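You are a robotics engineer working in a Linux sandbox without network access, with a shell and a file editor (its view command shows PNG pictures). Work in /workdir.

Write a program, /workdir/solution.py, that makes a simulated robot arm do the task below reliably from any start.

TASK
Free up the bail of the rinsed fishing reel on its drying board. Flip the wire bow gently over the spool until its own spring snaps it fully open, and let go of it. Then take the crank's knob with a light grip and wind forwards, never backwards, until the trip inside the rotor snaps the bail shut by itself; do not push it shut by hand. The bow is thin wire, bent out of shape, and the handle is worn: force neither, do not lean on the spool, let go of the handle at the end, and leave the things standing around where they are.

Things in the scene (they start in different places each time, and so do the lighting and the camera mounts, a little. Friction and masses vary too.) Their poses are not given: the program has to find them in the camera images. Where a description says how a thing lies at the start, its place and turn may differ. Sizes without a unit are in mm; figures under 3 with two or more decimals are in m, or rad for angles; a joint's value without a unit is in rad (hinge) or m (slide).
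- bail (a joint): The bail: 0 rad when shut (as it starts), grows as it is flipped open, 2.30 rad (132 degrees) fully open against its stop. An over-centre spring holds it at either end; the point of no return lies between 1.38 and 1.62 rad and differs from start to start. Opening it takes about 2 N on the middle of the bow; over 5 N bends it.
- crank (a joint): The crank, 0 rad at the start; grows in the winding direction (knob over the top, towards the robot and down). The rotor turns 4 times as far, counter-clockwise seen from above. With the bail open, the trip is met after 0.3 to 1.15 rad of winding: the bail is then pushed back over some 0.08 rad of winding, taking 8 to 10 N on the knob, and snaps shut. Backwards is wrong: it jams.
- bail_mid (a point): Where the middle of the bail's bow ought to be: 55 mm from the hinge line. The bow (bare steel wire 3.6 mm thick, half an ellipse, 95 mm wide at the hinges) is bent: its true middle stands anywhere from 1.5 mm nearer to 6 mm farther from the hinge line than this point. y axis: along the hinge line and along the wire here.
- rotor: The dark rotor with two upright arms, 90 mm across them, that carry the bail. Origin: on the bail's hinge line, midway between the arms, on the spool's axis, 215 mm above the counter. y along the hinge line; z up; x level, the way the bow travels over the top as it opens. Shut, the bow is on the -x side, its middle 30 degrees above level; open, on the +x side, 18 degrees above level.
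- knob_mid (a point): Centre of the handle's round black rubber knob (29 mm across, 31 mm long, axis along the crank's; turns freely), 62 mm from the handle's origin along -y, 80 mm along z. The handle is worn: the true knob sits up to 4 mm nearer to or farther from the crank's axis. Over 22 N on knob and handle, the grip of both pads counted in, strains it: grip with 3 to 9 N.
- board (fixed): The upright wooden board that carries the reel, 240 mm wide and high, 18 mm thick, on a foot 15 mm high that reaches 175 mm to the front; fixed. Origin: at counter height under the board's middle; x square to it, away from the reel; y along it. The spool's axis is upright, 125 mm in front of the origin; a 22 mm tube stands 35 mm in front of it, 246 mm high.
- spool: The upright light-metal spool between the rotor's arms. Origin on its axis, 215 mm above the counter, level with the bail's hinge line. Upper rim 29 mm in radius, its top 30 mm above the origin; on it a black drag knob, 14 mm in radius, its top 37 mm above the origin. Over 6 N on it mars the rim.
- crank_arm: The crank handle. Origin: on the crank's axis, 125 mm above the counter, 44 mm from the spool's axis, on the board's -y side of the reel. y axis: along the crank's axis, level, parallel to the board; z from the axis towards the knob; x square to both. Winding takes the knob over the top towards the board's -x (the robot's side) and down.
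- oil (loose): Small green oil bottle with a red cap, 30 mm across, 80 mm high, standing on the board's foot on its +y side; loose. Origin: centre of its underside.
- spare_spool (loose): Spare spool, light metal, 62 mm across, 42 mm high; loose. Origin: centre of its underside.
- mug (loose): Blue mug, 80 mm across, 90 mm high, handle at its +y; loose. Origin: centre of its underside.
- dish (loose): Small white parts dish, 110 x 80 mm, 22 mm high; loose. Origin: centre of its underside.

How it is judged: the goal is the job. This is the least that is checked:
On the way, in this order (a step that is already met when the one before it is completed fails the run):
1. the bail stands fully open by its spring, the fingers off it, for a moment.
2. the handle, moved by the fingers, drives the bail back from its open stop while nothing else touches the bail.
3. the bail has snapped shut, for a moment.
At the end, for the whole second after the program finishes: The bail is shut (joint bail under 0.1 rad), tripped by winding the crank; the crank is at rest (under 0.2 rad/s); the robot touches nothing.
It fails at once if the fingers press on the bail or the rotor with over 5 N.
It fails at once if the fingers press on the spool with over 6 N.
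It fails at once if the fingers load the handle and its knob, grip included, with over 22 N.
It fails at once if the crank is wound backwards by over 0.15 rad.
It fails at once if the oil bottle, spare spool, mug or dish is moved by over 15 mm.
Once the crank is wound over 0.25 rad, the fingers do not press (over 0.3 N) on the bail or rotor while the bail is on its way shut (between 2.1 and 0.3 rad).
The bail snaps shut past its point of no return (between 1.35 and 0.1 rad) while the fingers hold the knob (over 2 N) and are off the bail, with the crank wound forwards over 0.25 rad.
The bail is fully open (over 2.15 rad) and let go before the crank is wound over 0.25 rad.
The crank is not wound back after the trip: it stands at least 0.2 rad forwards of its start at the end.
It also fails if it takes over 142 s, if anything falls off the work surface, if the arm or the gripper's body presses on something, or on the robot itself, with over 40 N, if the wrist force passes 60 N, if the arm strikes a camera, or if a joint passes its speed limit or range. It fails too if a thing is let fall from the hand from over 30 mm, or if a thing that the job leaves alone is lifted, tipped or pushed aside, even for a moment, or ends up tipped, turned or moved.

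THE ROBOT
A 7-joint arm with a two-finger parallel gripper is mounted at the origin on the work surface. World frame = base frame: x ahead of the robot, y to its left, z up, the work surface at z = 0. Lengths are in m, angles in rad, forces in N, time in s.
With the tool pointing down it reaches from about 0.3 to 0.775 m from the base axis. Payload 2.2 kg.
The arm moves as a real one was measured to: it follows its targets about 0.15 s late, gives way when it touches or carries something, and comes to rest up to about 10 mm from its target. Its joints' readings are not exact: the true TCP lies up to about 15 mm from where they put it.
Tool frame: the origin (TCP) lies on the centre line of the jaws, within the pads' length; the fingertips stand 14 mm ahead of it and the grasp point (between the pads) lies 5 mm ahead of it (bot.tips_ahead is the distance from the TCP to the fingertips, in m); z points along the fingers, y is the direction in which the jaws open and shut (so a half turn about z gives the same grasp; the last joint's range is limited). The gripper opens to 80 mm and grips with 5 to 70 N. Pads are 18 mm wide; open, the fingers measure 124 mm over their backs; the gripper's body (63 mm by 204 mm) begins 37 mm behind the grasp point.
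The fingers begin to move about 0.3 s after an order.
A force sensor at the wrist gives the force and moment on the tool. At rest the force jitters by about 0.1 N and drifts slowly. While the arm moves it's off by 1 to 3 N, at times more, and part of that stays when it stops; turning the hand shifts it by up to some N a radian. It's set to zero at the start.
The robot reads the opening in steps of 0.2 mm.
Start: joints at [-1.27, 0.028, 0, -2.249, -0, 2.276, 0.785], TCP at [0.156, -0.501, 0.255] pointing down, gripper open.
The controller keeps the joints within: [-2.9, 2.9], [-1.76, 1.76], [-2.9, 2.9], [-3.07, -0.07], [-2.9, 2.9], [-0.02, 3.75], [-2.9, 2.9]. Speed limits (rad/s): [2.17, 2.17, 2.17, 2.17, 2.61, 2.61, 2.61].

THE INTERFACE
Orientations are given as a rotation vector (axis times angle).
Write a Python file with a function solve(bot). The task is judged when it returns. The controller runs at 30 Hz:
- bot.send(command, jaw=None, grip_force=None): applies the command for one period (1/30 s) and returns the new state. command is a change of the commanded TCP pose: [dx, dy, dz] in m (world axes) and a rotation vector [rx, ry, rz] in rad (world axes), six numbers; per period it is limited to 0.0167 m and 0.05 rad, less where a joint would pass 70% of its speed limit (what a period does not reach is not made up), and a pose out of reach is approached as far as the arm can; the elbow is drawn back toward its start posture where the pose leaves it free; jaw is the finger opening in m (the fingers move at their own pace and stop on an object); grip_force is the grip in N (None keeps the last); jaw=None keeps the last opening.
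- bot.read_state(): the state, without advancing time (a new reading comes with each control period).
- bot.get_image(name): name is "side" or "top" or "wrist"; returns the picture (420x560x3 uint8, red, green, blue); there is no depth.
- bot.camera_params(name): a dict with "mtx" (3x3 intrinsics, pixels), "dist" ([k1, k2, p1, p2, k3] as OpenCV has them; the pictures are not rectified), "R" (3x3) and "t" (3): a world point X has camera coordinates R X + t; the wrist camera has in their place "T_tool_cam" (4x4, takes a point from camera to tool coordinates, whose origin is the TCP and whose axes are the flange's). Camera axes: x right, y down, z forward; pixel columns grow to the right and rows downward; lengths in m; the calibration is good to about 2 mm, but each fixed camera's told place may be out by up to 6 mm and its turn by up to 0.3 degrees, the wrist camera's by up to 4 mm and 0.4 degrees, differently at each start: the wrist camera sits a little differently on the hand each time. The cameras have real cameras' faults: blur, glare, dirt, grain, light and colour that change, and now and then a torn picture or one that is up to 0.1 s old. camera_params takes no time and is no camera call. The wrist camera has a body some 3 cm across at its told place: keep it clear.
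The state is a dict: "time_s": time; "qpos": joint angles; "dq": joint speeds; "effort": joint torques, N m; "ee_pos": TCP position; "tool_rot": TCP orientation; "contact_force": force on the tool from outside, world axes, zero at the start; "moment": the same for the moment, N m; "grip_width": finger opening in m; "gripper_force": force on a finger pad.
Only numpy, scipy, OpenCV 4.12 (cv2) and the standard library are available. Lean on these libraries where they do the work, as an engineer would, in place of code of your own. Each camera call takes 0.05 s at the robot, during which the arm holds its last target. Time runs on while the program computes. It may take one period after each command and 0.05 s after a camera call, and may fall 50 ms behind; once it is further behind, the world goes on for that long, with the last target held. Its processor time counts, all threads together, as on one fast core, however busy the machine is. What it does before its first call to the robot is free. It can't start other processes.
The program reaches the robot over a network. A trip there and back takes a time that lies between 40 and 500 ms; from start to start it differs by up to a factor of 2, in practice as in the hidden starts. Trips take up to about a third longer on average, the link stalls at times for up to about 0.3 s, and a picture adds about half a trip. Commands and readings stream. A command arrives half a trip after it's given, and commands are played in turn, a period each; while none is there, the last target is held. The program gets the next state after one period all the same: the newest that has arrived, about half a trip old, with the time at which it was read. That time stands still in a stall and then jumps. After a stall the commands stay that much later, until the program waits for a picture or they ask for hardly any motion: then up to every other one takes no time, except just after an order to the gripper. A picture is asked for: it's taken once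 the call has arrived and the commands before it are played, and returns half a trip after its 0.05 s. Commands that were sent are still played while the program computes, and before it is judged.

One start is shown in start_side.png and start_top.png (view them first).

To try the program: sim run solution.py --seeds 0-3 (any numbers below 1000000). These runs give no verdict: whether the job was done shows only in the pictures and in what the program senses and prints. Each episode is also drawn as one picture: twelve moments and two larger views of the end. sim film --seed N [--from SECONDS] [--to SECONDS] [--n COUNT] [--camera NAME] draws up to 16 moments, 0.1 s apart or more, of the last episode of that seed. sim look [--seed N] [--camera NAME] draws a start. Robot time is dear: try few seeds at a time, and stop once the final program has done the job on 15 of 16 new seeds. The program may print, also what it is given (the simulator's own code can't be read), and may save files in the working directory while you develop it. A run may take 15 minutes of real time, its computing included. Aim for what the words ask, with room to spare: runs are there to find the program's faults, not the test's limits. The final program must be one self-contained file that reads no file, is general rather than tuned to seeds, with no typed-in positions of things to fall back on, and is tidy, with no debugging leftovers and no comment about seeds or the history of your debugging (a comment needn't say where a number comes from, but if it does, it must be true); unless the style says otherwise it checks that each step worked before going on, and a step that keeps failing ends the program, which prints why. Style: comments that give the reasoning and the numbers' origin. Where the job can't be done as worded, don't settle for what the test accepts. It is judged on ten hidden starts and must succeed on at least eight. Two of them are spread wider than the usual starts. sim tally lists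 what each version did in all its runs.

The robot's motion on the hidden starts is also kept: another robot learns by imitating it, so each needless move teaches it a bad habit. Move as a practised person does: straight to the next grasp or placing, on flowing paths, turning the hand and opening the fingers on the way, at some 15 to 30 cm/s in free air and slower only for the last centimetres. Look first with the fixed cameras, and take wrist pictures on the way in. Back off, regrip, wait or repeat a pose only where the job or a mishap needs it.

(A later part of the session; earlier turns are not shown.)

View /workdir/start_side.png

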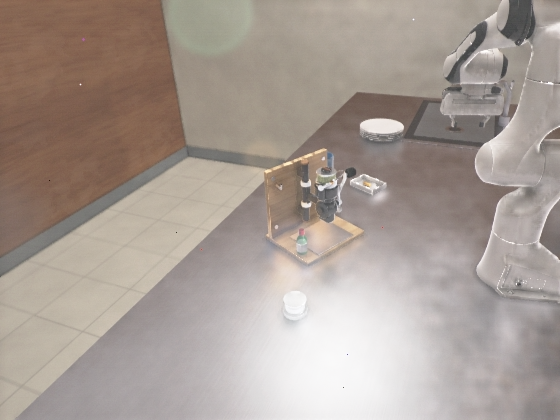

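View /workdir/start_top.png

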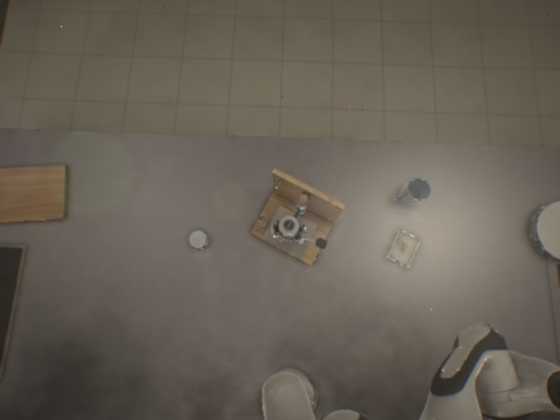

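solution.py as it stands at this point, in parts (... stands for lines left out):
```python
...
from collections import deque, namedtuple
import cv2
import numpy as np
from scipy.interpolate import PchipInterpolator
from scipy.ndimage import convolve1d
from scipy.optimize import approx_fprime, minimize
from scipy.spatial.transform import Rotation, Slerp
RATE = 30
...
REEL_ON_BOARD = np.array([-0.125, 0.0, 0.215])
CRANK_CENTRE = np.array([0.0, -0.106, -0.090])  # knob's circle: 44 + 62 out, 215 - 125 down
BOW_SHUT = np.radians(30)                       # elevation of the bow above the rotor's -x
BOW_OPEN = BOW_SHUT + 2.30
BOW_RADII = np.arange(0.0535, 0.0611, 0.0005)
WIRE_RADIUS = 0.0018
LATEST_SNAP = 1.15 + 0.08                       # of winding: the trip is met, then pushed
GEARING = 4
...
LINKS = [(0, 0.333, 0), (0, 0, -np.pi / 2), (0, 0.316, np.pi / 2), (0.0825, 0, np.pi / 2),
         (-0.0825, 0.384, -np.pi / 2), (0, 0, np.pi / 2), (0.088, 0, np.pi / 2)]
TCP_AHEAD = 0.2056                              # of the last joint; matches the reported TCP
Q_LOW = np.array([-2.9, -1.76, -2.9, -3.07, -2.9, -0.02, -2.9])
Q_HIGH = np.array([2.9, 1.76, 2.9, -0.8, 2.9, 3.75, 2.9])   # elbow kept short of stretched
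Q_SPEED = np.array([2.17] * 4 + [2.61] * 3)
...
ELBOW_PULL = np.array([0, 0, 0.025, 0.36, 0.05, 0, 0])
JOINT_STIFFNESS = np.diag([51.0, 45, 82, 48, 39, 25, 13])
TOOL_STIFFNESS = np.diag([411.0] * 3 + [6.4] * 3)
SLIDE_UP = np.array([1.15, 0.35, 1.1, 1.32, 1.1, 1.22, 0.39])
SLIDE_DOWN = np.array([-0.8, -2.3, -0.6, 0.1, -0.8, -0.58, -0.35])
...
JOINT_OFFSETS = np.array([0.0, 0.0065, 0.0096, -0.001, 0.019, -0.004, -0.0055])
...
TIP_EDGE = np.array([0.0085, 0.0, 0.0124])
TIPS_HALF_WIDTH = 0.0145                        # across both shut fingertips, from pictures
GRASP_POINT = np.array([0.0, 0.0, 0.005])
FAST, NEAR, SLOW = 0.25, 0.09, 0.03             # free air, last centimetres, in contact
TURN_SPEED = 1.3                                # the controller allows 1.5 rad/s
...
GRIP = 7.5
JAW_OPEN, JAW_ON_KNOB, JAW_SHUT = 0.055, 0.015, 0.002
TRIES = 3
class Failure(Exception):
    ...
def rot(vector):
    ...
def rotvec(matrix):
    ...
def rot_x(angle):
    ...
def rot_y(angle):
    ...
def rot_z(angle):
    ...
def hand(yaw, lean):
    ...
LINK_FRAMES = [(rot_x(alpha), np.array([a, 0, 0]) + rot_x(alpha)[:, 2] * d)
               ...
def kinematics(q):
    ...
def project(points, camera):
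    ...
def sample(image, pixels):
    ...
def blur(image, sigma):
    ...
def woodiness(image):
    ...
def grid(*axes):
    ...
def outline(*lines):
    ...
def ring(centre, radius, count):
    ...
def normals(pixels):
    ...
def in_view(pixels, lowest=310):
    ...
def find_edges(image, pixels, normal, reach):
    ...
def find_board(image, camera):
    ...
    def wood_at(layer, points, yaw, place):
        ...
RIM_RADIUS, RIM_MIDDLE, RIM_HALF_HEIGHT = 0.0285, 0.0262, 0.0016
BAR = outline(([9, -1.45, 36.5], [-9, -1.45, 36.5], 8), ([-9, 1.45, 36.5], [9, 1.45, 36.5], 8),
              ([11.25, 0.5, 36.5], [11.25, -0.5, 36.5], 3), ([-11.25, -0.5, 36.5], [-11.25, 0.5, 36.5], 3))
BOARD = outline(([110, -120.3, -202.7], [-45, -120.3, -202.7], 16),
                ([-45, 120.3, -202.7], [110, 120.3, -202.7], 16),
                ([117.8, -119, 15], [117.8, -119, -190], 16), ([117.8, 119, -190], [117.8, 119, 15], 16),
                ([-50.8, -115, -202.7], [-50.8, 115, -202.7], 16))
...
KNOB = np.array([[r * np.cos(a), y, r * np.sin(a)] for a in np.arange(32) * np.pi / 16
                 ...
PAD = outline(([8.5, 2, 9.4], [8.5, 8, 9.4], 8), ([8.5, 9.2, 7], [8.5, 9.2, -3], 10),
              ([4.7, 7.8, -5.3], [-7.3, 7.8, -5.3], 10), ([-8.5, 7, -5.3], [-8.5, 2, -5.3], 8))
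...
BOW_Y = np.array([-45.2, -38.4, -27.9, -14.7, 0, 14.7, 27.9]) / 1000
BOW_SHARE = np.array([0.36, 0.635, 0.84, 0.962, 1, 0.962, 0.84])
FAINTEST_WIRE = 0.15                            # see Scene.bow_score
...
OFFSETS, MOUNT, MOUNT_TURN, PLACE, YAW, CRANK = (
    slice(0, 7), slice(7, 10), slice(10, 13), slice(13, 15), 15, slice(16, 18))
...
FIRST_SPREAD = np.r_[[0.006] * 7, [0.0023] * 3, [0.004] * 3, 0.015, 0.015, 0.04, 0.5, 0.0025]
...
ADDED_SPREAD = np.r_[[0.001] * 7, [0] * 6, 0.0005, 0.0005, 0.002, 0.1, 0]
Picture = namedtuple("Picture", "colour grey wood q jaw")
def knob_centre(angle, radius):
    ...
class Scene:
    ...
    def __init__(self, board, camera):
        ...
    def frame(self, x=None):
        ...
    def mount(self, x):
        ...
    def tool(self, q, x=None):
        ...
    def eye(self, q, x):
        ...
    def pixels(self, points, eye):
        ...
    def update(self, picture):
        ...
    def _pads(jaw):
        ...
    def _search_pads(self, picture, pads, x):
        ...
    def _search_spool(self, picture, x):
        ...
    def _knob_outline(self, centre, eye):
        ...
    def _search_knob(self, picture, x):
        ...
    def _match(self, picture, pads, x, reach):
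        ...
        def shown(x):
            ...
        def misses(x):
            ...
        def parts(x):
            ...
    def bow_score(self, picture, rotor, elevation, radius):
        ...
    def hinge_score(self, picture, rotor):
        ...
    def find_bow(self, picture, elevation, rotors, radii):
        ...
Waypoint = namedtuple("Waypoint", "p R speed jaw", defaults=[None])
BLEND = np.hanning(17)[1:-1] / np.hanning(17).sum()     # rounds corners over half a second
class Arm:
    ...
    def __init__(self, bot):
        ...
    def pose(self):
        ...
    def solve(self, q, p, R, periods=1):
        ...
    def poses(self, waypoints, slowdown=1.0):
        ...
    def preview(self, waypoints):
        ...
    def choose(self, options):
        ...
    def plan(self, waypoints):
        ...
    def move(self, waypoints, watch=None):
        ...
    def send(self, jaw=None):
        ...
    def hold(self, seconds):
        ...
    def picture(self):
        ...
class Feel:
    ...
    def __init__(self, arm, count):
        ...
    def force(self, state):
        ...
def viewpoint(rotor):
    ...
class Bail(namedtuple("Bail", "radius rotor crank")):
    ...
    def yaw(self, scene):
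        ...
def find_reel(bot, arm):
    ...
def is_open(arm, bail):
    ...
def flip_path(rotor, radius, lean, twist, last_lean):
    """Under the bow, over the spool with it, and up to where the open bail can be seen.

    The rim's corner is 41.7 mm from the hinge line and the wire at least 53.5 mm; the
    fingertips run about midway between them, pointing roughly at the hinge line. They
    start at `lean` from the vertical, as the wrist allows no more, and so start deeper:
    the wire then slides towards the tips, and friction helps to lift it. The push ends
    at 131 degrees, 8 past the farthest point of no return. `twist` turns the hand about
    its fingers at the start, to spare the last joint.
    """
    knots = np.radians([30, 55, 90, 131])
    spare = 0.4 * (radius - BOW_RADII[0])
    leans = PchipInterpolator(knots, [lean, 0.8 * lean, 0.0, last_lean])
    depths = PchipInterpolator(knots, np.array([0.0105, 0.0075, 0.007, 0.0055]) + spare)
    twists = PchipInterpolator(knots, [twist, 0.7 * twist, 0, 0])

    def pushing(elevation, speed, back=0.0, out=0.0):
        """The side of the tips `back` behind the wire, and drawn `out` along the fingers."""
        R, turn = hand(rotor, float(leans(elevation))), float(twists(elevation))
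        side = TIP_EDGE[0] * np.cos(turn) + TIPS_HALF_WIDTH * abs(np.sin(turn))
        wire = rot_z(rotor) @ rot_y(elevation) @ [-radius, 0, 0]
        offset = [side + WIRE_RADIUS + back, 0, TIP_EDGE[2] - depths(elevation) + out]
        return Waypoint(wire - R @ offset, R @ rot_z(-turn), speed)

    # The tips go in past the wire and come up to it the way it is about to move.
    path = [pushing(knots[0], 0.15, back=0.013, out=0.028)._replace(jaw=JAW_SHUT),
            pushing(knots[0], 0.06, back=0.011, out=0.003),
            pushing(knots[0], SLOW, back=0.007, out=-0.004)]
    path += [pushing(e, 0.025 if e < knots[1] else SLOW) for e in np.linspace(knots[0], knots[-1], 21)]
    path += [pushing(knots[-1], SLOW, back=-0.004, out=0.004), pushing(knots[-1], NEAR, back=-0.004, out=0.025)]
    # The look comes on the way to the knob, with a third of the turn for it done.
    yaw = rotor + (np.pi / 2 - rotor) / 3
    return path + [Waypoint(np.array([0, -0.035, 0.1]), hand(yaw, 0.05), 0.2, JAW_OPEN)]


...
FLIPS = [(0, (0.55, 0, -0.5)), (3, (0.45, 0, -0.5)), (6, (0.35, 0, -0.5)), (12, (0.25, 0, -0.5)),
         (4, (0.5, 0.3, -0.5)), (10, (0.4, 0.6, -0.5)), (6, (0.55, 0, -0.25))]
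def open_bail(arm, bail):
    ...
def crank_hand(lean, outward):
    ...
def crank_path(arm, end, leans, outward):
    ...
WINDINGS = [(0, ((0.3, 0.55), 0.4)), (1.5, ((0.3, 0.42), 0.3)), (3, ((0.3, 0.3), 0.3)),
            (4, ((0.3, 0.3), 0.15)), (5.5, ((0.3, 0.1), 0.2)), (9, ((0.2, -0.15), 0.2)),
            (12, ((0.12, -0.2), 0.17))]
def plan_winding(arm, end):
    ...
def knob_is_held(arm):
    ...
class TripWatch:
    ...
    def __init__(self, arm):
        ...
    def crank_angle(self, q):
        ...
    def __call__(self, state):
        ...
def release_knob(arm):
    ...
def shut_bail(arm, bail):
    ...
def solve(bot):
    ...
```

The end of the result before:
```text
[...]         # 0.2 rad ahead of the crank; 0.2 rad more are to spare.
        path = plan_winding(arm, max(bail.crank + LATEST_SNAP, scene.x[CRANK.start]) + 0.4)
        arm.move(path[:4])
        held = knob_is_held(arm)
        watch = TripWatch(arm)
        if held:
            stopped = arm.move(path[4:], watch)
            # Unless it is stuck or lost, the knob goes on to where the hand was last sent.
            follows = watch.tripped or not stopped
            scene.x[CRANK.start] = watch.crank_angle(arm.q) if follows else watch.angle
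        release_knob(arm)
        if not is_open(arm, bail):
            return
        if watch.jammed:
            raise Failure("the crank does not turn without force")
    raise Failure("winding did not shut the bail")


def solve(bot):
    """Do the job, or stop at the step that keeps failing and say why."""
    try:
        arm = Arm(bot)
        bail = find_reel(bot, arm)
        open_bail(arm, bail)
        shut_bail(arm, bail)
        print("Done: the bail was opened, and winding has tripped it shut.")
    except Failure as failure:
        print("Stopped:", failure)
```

```bash
cd /workdir && python3 - <<'E'
s=open('solution.py').read()
a="    path += [pushing(knots[-1], SLOW, back=-0.004, out=0.004), pushing(knots[-1], NEAR, back=-0.004, out=0.025)]\n"
b="    path += [pushing(knots[-1], SLOW, back=-0.004, out=0.004),\n             pushing(knots[-1], NEAR, back=-0.004, out=0.025)]\n"
assert a in s
open('solution.py','w').write(s.replace(a,b))
E
sed -n 320,546p solution.py; sim run solution.py --seeds 200-203
```

```text
            residuals, parts = self._match(picture, pads, self.x + root @ z, reach)
            slope = approx_fprime(z, lambda v: residuals(self.x + root @ v), 1e-4)
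            misses = residuals(self.x + root @ z) - slope @ z
            # Gauss-Newton, reweighted for a Cauchy loss, so that hidden or wrongly matched
            # edges lose their say. A good edge is taken to be right to half a pixel.
            for _ in range(4):
                weight = 4 / (1 + ((misses + slope @ z) / (reach / 4)) ** 2)
                information = slope.T @ (weight[:, None] * slope) + np.eye(len(z))
                z = -np.linalg.solve(information, slope.T @ (weight * misses))
        matched = parts(self.x + root @ z)
        # In a sound picture half or more of each of these outlines lies on an edge.
        needed = ("rim", "pads", "knob") if self.first else ("rim",)
        if min(matched[name].mean() for name in needed) < 0.4:
            return False
        self.x = self.x + root @ z
        self.cov = root @ np.linalg.inv(information) @ root.T
        self.first = False
        return True

    @staticmethod
    def _pads(jaw):
        left = PAD + [0, jaw / 2, 0]
        return np.concatenate([left, (left * [1, -1, 1])[::-1]], 1)

    def _search_pads(self, picture, pads, x):
        """The mount's shift that shows both pads darker than what lies around them."""
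        shifts = grid(*[np.arange(-0.005, 0.0051, 0.001)] * 3)
        step = 1.5 * normals(self.pixels(pads, self.mount(x)))
        pixels = self.pixels(pads[0] - shifts[:, None], self.mount(x))
        contrast = sample(picture.grey, pixels + step) - sample(picture.grey, pixels - step)
        return shifts[np.tanh(contrast / 20).mean(1).argmax()]

    def _search_spool(self, picture, x):
        """The reel's shift that shows the dark drag knob on the light spool top."""
        span = np.arange(-0.036, 0.0361, 0.0015)
        shifts, eye = grid(span, span, [0]), self.eye(picture.q, x)
        inner, middle, outer = (
            sample(picture.grey, self.pixels(ring([0, 0, z], r, 20)[0] + shifts[:, None], eye))
            for r, z in ((0.011, 0.036), (0.019, 0.029), (0.025, 0.029)))
        best = np.tanh((np.minimum(middle, outer) - inner) / 30).mean(1).argmax()
        return (rot_z(x[YAW]) @ shifts[best])[:2]

    def _knob_outline(self, centre, eye):
        """The knob's silhouette as an outline about its centre."""
        pixels = self.pixels(KNOB + centre, eye)
        hull = cv2.convexHull(pixels.astype(np.float32), returnPoints=False).ravel()
        hull = np.r_[hull, hull[0]]
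        run = np.r_[0, np.linalg.norm(np.diff(pixels[hull], axis=0), axis=1).cumsum()]
        at = (np.arange(40) + np.array([[0], [0.05]])) / 40 * run[-1]
        return np.stack([np.interp(at, run, column) for column in KNOB[hull].T], -1)

    def _search_knob(self, picture, x):
        """The crank angle that shows the knob darker than what lies around it.

        The angle stays as it was if less than half of such an outline is in view.
        """
        eye, (guess, radius) = self.eye(picture.q, x), x[CRANK]
        angles = guess + np.linspace(-1, 1, 61) * (0.9 if self.first else 0.3)
        edge = self._knob_outline(knob_centre(guess, radius), eye)[0]
        inside, outside = (self.pixels(knob_centre(angles, radius)[:, None] + scale * edge, eye)
                           for scale in (0.7, 1.3))
        contrast = np.tanh((sample(picture.grey, outside) - sample(picture.grey, inside)) / 15)
        scores = (contrast * in_view(outside)).mean(1)
        return angles[scores.argmax()] if self.first or scores.max() > 0.5 else guess

    def _match(self, picture, pads, x, reach):
        """Pair the model's outlines with the picture's edges at estimate x."""
        eye = self.eye(picture.q, x)
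        # The rim shows its upper edge on its far side and its lower one on its near side.
        rim = ring([0, 0, RIM_MIDDLE], RIM_RADIUS, 72)
        sight = (eye[0] - rim) / np.linalg.norm(eye[0] - rim, axis=-1, keepdims=True)
        rim[..., 2] -= RIM_HALF_HEIGHT * np.tanh(5 * (sight * rim)[..., :2].sum(-1) / RIM_RADIUS)
        knob = self._knob_outline(knob_centre(*x[CRANK]), eye)

        def shown(x):
            eye = self.eye(picture.q, x)
            points = np.concatenate([rim, BAR, BOARD, knob + knob_centre(*x[CRANK])], 1)
            return np.concatenate([self.pixels(points, eye), self.pixels(pads, self.mount(x))], 1)

        # The parts near the spool are well placed from the start, so they search less far.
        close = min(reach, 6)
        layers = dict(rim=(rim, picture.colour, close), bar=(BAR, picture.colour, min(reach, 3)),
                      board=(BOARD, -300 * picture.wood, reach), knob=(knob, picture.grey, reach),
                      pads=(pads, picture.grey, min(reach, 3)))
        pixels = shown(x)
        normal = normals(pixels)
        found, weight = pixels[0].copy(), np.zeros(len(normal))
        spans, start = {}, 0
        for name, (points, layer, limit) in layers.items():
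            span = spans[name] = slice(start, start + points.shape[1])
            start = span.stop
            if points.size:
                found[span], weight[span] = find_edges(layer, pixels[0, span], normal[span], limit)
            if name != "pads":
                weight[span] *= in_view(pixels[0, span])

        def misses(x):
            return ((shown(x)[0] - found) * normal).sum(1)

        def parts(x):
            good = (np.abs(misses(x)) < 1) & (weight > 0.4)
            return {name: good[span] for name, span in spans.items()}

        return (lambda x: weight * misses(x)), parts

    def bow_score(self, picture, rotor, elevation, radius):
        """How well the wire shows there: about 0.35 to 0.75 where it is, 0.1 elsewhere.

        A point counts if there is an edge on either side of it that runs along the wire.
        The geometric mean over six stretches asks for the whole bow to be there.
        """
        at = np.linspace(0.15, len(BOW_Y) - 1.15, 48) + np.array([[0], [0.01]])
        y, share = (np.interp(at, np.arange(len(BOW_Y)), v) for v in (BOW_Y, BOW_SHARE))
        wire = np.stack([-radius * share, y, 0 * y], -1) @ (rot_z(rotor) @ rot_y(elevation)).T
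        eye = self.eye(picture.q, self.x)
        pixels = self.pixels(wire, eye)
        across = normals(pixels)
        half = 0.0015 * self.camera["mtx"][0, 0] / np.linalg.norm(wire[0] - eye[0], axis=1)
        sides = pixels[0] + np.multiply.outer([-1, 1], half[:, None] * across)
        steps = np.array([across, across[:, ::-1] * [1, -1]])[:, None]
        change = sample(picture.colour, sides + steps) - sample(picture.colour, sides - steps)
        edge, clutter = (change ** 2).sum(-1)
        points = np.sqrt((edge / (edge + 9 * clutter + 100)).prod(0)) * in_view(pixels[0], 415)
        return np.exp(np.log(points.reshape(6, -1).mean(1) + 0.02).mean())

    def hinge_score(self, picture, rotor):
        """How dark the rotor's two hinge caps (17 mm across, 38 to 46 mm out) show there."""
        eye = self.eye(picture.q, self.x)
        along = [-0.044, -0.042, -0.040, 0.040, 0.042, 0.044]
        front, on_front, on_back, back = (
            sample(picture.grey, self.pixels(grid([x], along, [z]) @ rot_z(rotor).T, eye))
            for x, z in ((-0.0115, 0), (-0.005, 0.005), (0.005, 0.005), (0.0115, 0)))
        return np.tanh(np.r_[front - on_front, back - on_back] / 30).mean()

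    def find_bow(self, picture, elevation, rotors, radii):
        """The best (score, rotor yaw, bow radius) with the bail at this elevation."""
        return max((self.bow_score(picture, rotor, elevation, radius), rotor, radius)
                   for rotor in rotors for radius in radii)


# ---------------------------------------------------------------- motion

# A tool pose in the reel frame, the speed to it, and an opening ordered on setting out.
Waypoint = namedtuple("Waypoint", "p R speed jaw", defaults=[None])
BLEND = np.hanning(17)[1:-1] / np.hanning(17).sum()     # rounds corners over half a second


class Arm:
    """Streams smooth paths, planned in joint space so that joint friction can be met."""

    def __init__(self, bot):
        self.bot = bot
        self.state = bot.read_state()
        self.home = np.array(self.state["qpos"])
        self.q = self.home.copy()               # readings the arm should come to
        self.target = np.array(self.state["ee_pos"]), rot(self.state["tool_rot"])
        # From -1 (sliding down) to 1 (up) for each joint; at first, what asks for no torque.
        self.sliding = np.clip(-(SLIDE_UP + SLIDE_DOWN) / (SLIDE_UP - SLIDE_DOWN), -1, 1)
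        self.scene = None

    def pose(self):
        return self.scene.tool(self.q)

    def solve(self, q, p, R, periods=1):
        """One step towards a pose in the reel frame, moving the elbow as the controller does."""
        origin, axes = self.scene.frame()
        at, turned, J = kinematics(q + self.scene.x[OFFSETS])
        error = np.r_[origin + axes @ p - at, rotvec(axes @ R @ turned.T)]
        inverse = J.T @ np.linalg.inv(J @ J.T + 1e-5 * np.eye(6))
        pull = periods * ELBOW_PULL * (self.home - q)
        return q + inverse @ (error - J @ pull) + pull

    def poses(self, waypoints, slowdown=1.0):
        """A pose per period along straight legs, blended; and the period each leg starts in."""
        points = np.array([self.pose()[0]] + [w.p for w in waypoints])
        turns = Rotation.from_matrix([self.pose()[1]] + [w.R for w in waypoints])
        legs = np.maximum(np.linalg.norm(np.diff(points, axis=0), axis=1) / [w.speed for w in waypoints],
                          (turns[1:] * turns[:-1].inv()).magnitude() / TURN_SPEED)
        ends = np.r_[0, np.cumsum(np.maximum(legs, 1e-3) * slowdown)] * RATE
        lead = len(BLEND) // 2
        ticks = np.clip(np.arange(1 - lead, ends[-1] + lead + 1), 0, ends[-1])
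        positions = np.stack([np.interp(ticks, ends, column) for column in points.T], 1)
        matrices = Slerp(ends, turns)(ticks).as_matrix()
        positions, matrices = (convolve1d(v, BLEND, axis=0, mode="nearest") for v in (positions, matrices))
        return positions, Rotation.from_matrix(matrices).as_matrix(), ends[:-1]

    def preview(self, waypoints):
        """Joint readings along the path, roughly (every fourth period)."""
        positions, matrices, _ = self.poses(waypoints)
        path = [self.q]
        for p, R in zip(positions[::4], matrices[::4]):
            path.append(self.solve(path[-1], p, R, 4))
        return np.array(path)

    def choose(self, options):
        """Of (penalty, waypoints), the path that the joints follow best; None if none can.

        It should take little joint travel (the penalties are in rad of it), keep 0.12 rad
        from the limits, and avoid the stretched wrist, where the Jacobian's least singular
        value falls below 0.06 and the joints have to race.
        """
        rated = []
        for penalty, waypoints in options:
            path = self.preview(waypoints)
            room = min((path - Q_LOW).min(), (Q_HIGH - path).min())
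            if room > 0.01:
                ease = np.linalg.svd([kinematics(q)[2] for q in path[::2]], compute_uv=False).min()
                travel = np.abs(np.diff(path, axis=0)).sum()
                cost = penalty + travel + 100 * max(0.12 - room, 0) + 200 * max(0.06 - ease, 0)
                rated.append((cost, waypoints))
        return min(rated, key=lambda pair: pair[0])[1] if rated else None

    def plan(self, waypoints):
        """Joint readings for each period, and the period each leg starts in."""
        # The controller drops what exceeds 70% of a joint's speed, so stay under 55%.
        slowdown = np.ones(len(waypoints))
        for _ in range(5):
            positions, matrices, starts = self.poses(waypoints, slowdown)
            path = [self.q]
            for p, R in zip(positions, matrices):
                path.append(self.solve(path[-1], p, R))
            haste = np.max(np.abs(np.diff(path, axis=0)) * RATE / Q_SPEED, axis=1) / 0.55
            if haste.max() <= 1:
                break
            legs = np.maximum(np.searchsorted(starts + len(BLEND) // 2, np.arange(len(haste))) - 1, 0)
            for leg in np.unique(legs[haste > 1]):
                slowdown[leg] *= min(1.1 * haste[legs == leg].max(), 2)
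seed 200: ran (25.42 s, 0.62 s of it while the program computed)
  peaks (forces smoothed over 0.04 s; joint_speed as a share of its limit): {'wrist_N': 10.62, 'joint_speed': 0.5}
  printed:
    Done: the bail was opened, and winding has tripped it shut.
seed 201: ran (23.14 s, 0.64 s of it while the program computed)
  peaks (forces smoothed over 0.04 s; joint_speed as a share of its limit): {'wrist_N': 10.77, 'joint_speed': 0.51}
  printed:
    Done: the bail was opened, and winding has tripped it shut.
seed 202: ran (23.78 s, 0.56 s of it while the program computed)
  peaks (forces smoothed over 0.04 s; joint_speed as a share of its limit): {'wrist_N': 10.16, 'joint_speed': 0.5}
  printed:
    Done: the bail was opened, and winding has tripped it shut.
seed 203: ran (23.63 s, 0.63 s of it while the program computed)
  peaks (forces smoothed over 0.04 s; joint_speed as a share of its limit): {'wrist_N': 10.36, 'joint_speed': 0.5}
  printed:
    Done: the bail was opened, and winding has tripped it shut.
seed 200 drawn, picture: /workdir/pics/film_52_200.png
seed 201 drawn, picture: /workdir/pics/film_52_201.png
seed 202 drawn, picture: /workdir/pics/film_52_202.png
seed 203 drawn, picture: /workdir/pics/film_52_203.png
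4 run
```

View /workdir/pics/film_52_200.png

View /workdir/pics/film_52_201.png

View /workdir/pics/film_52_202.png

View /workdir/pics/film_52_203.png

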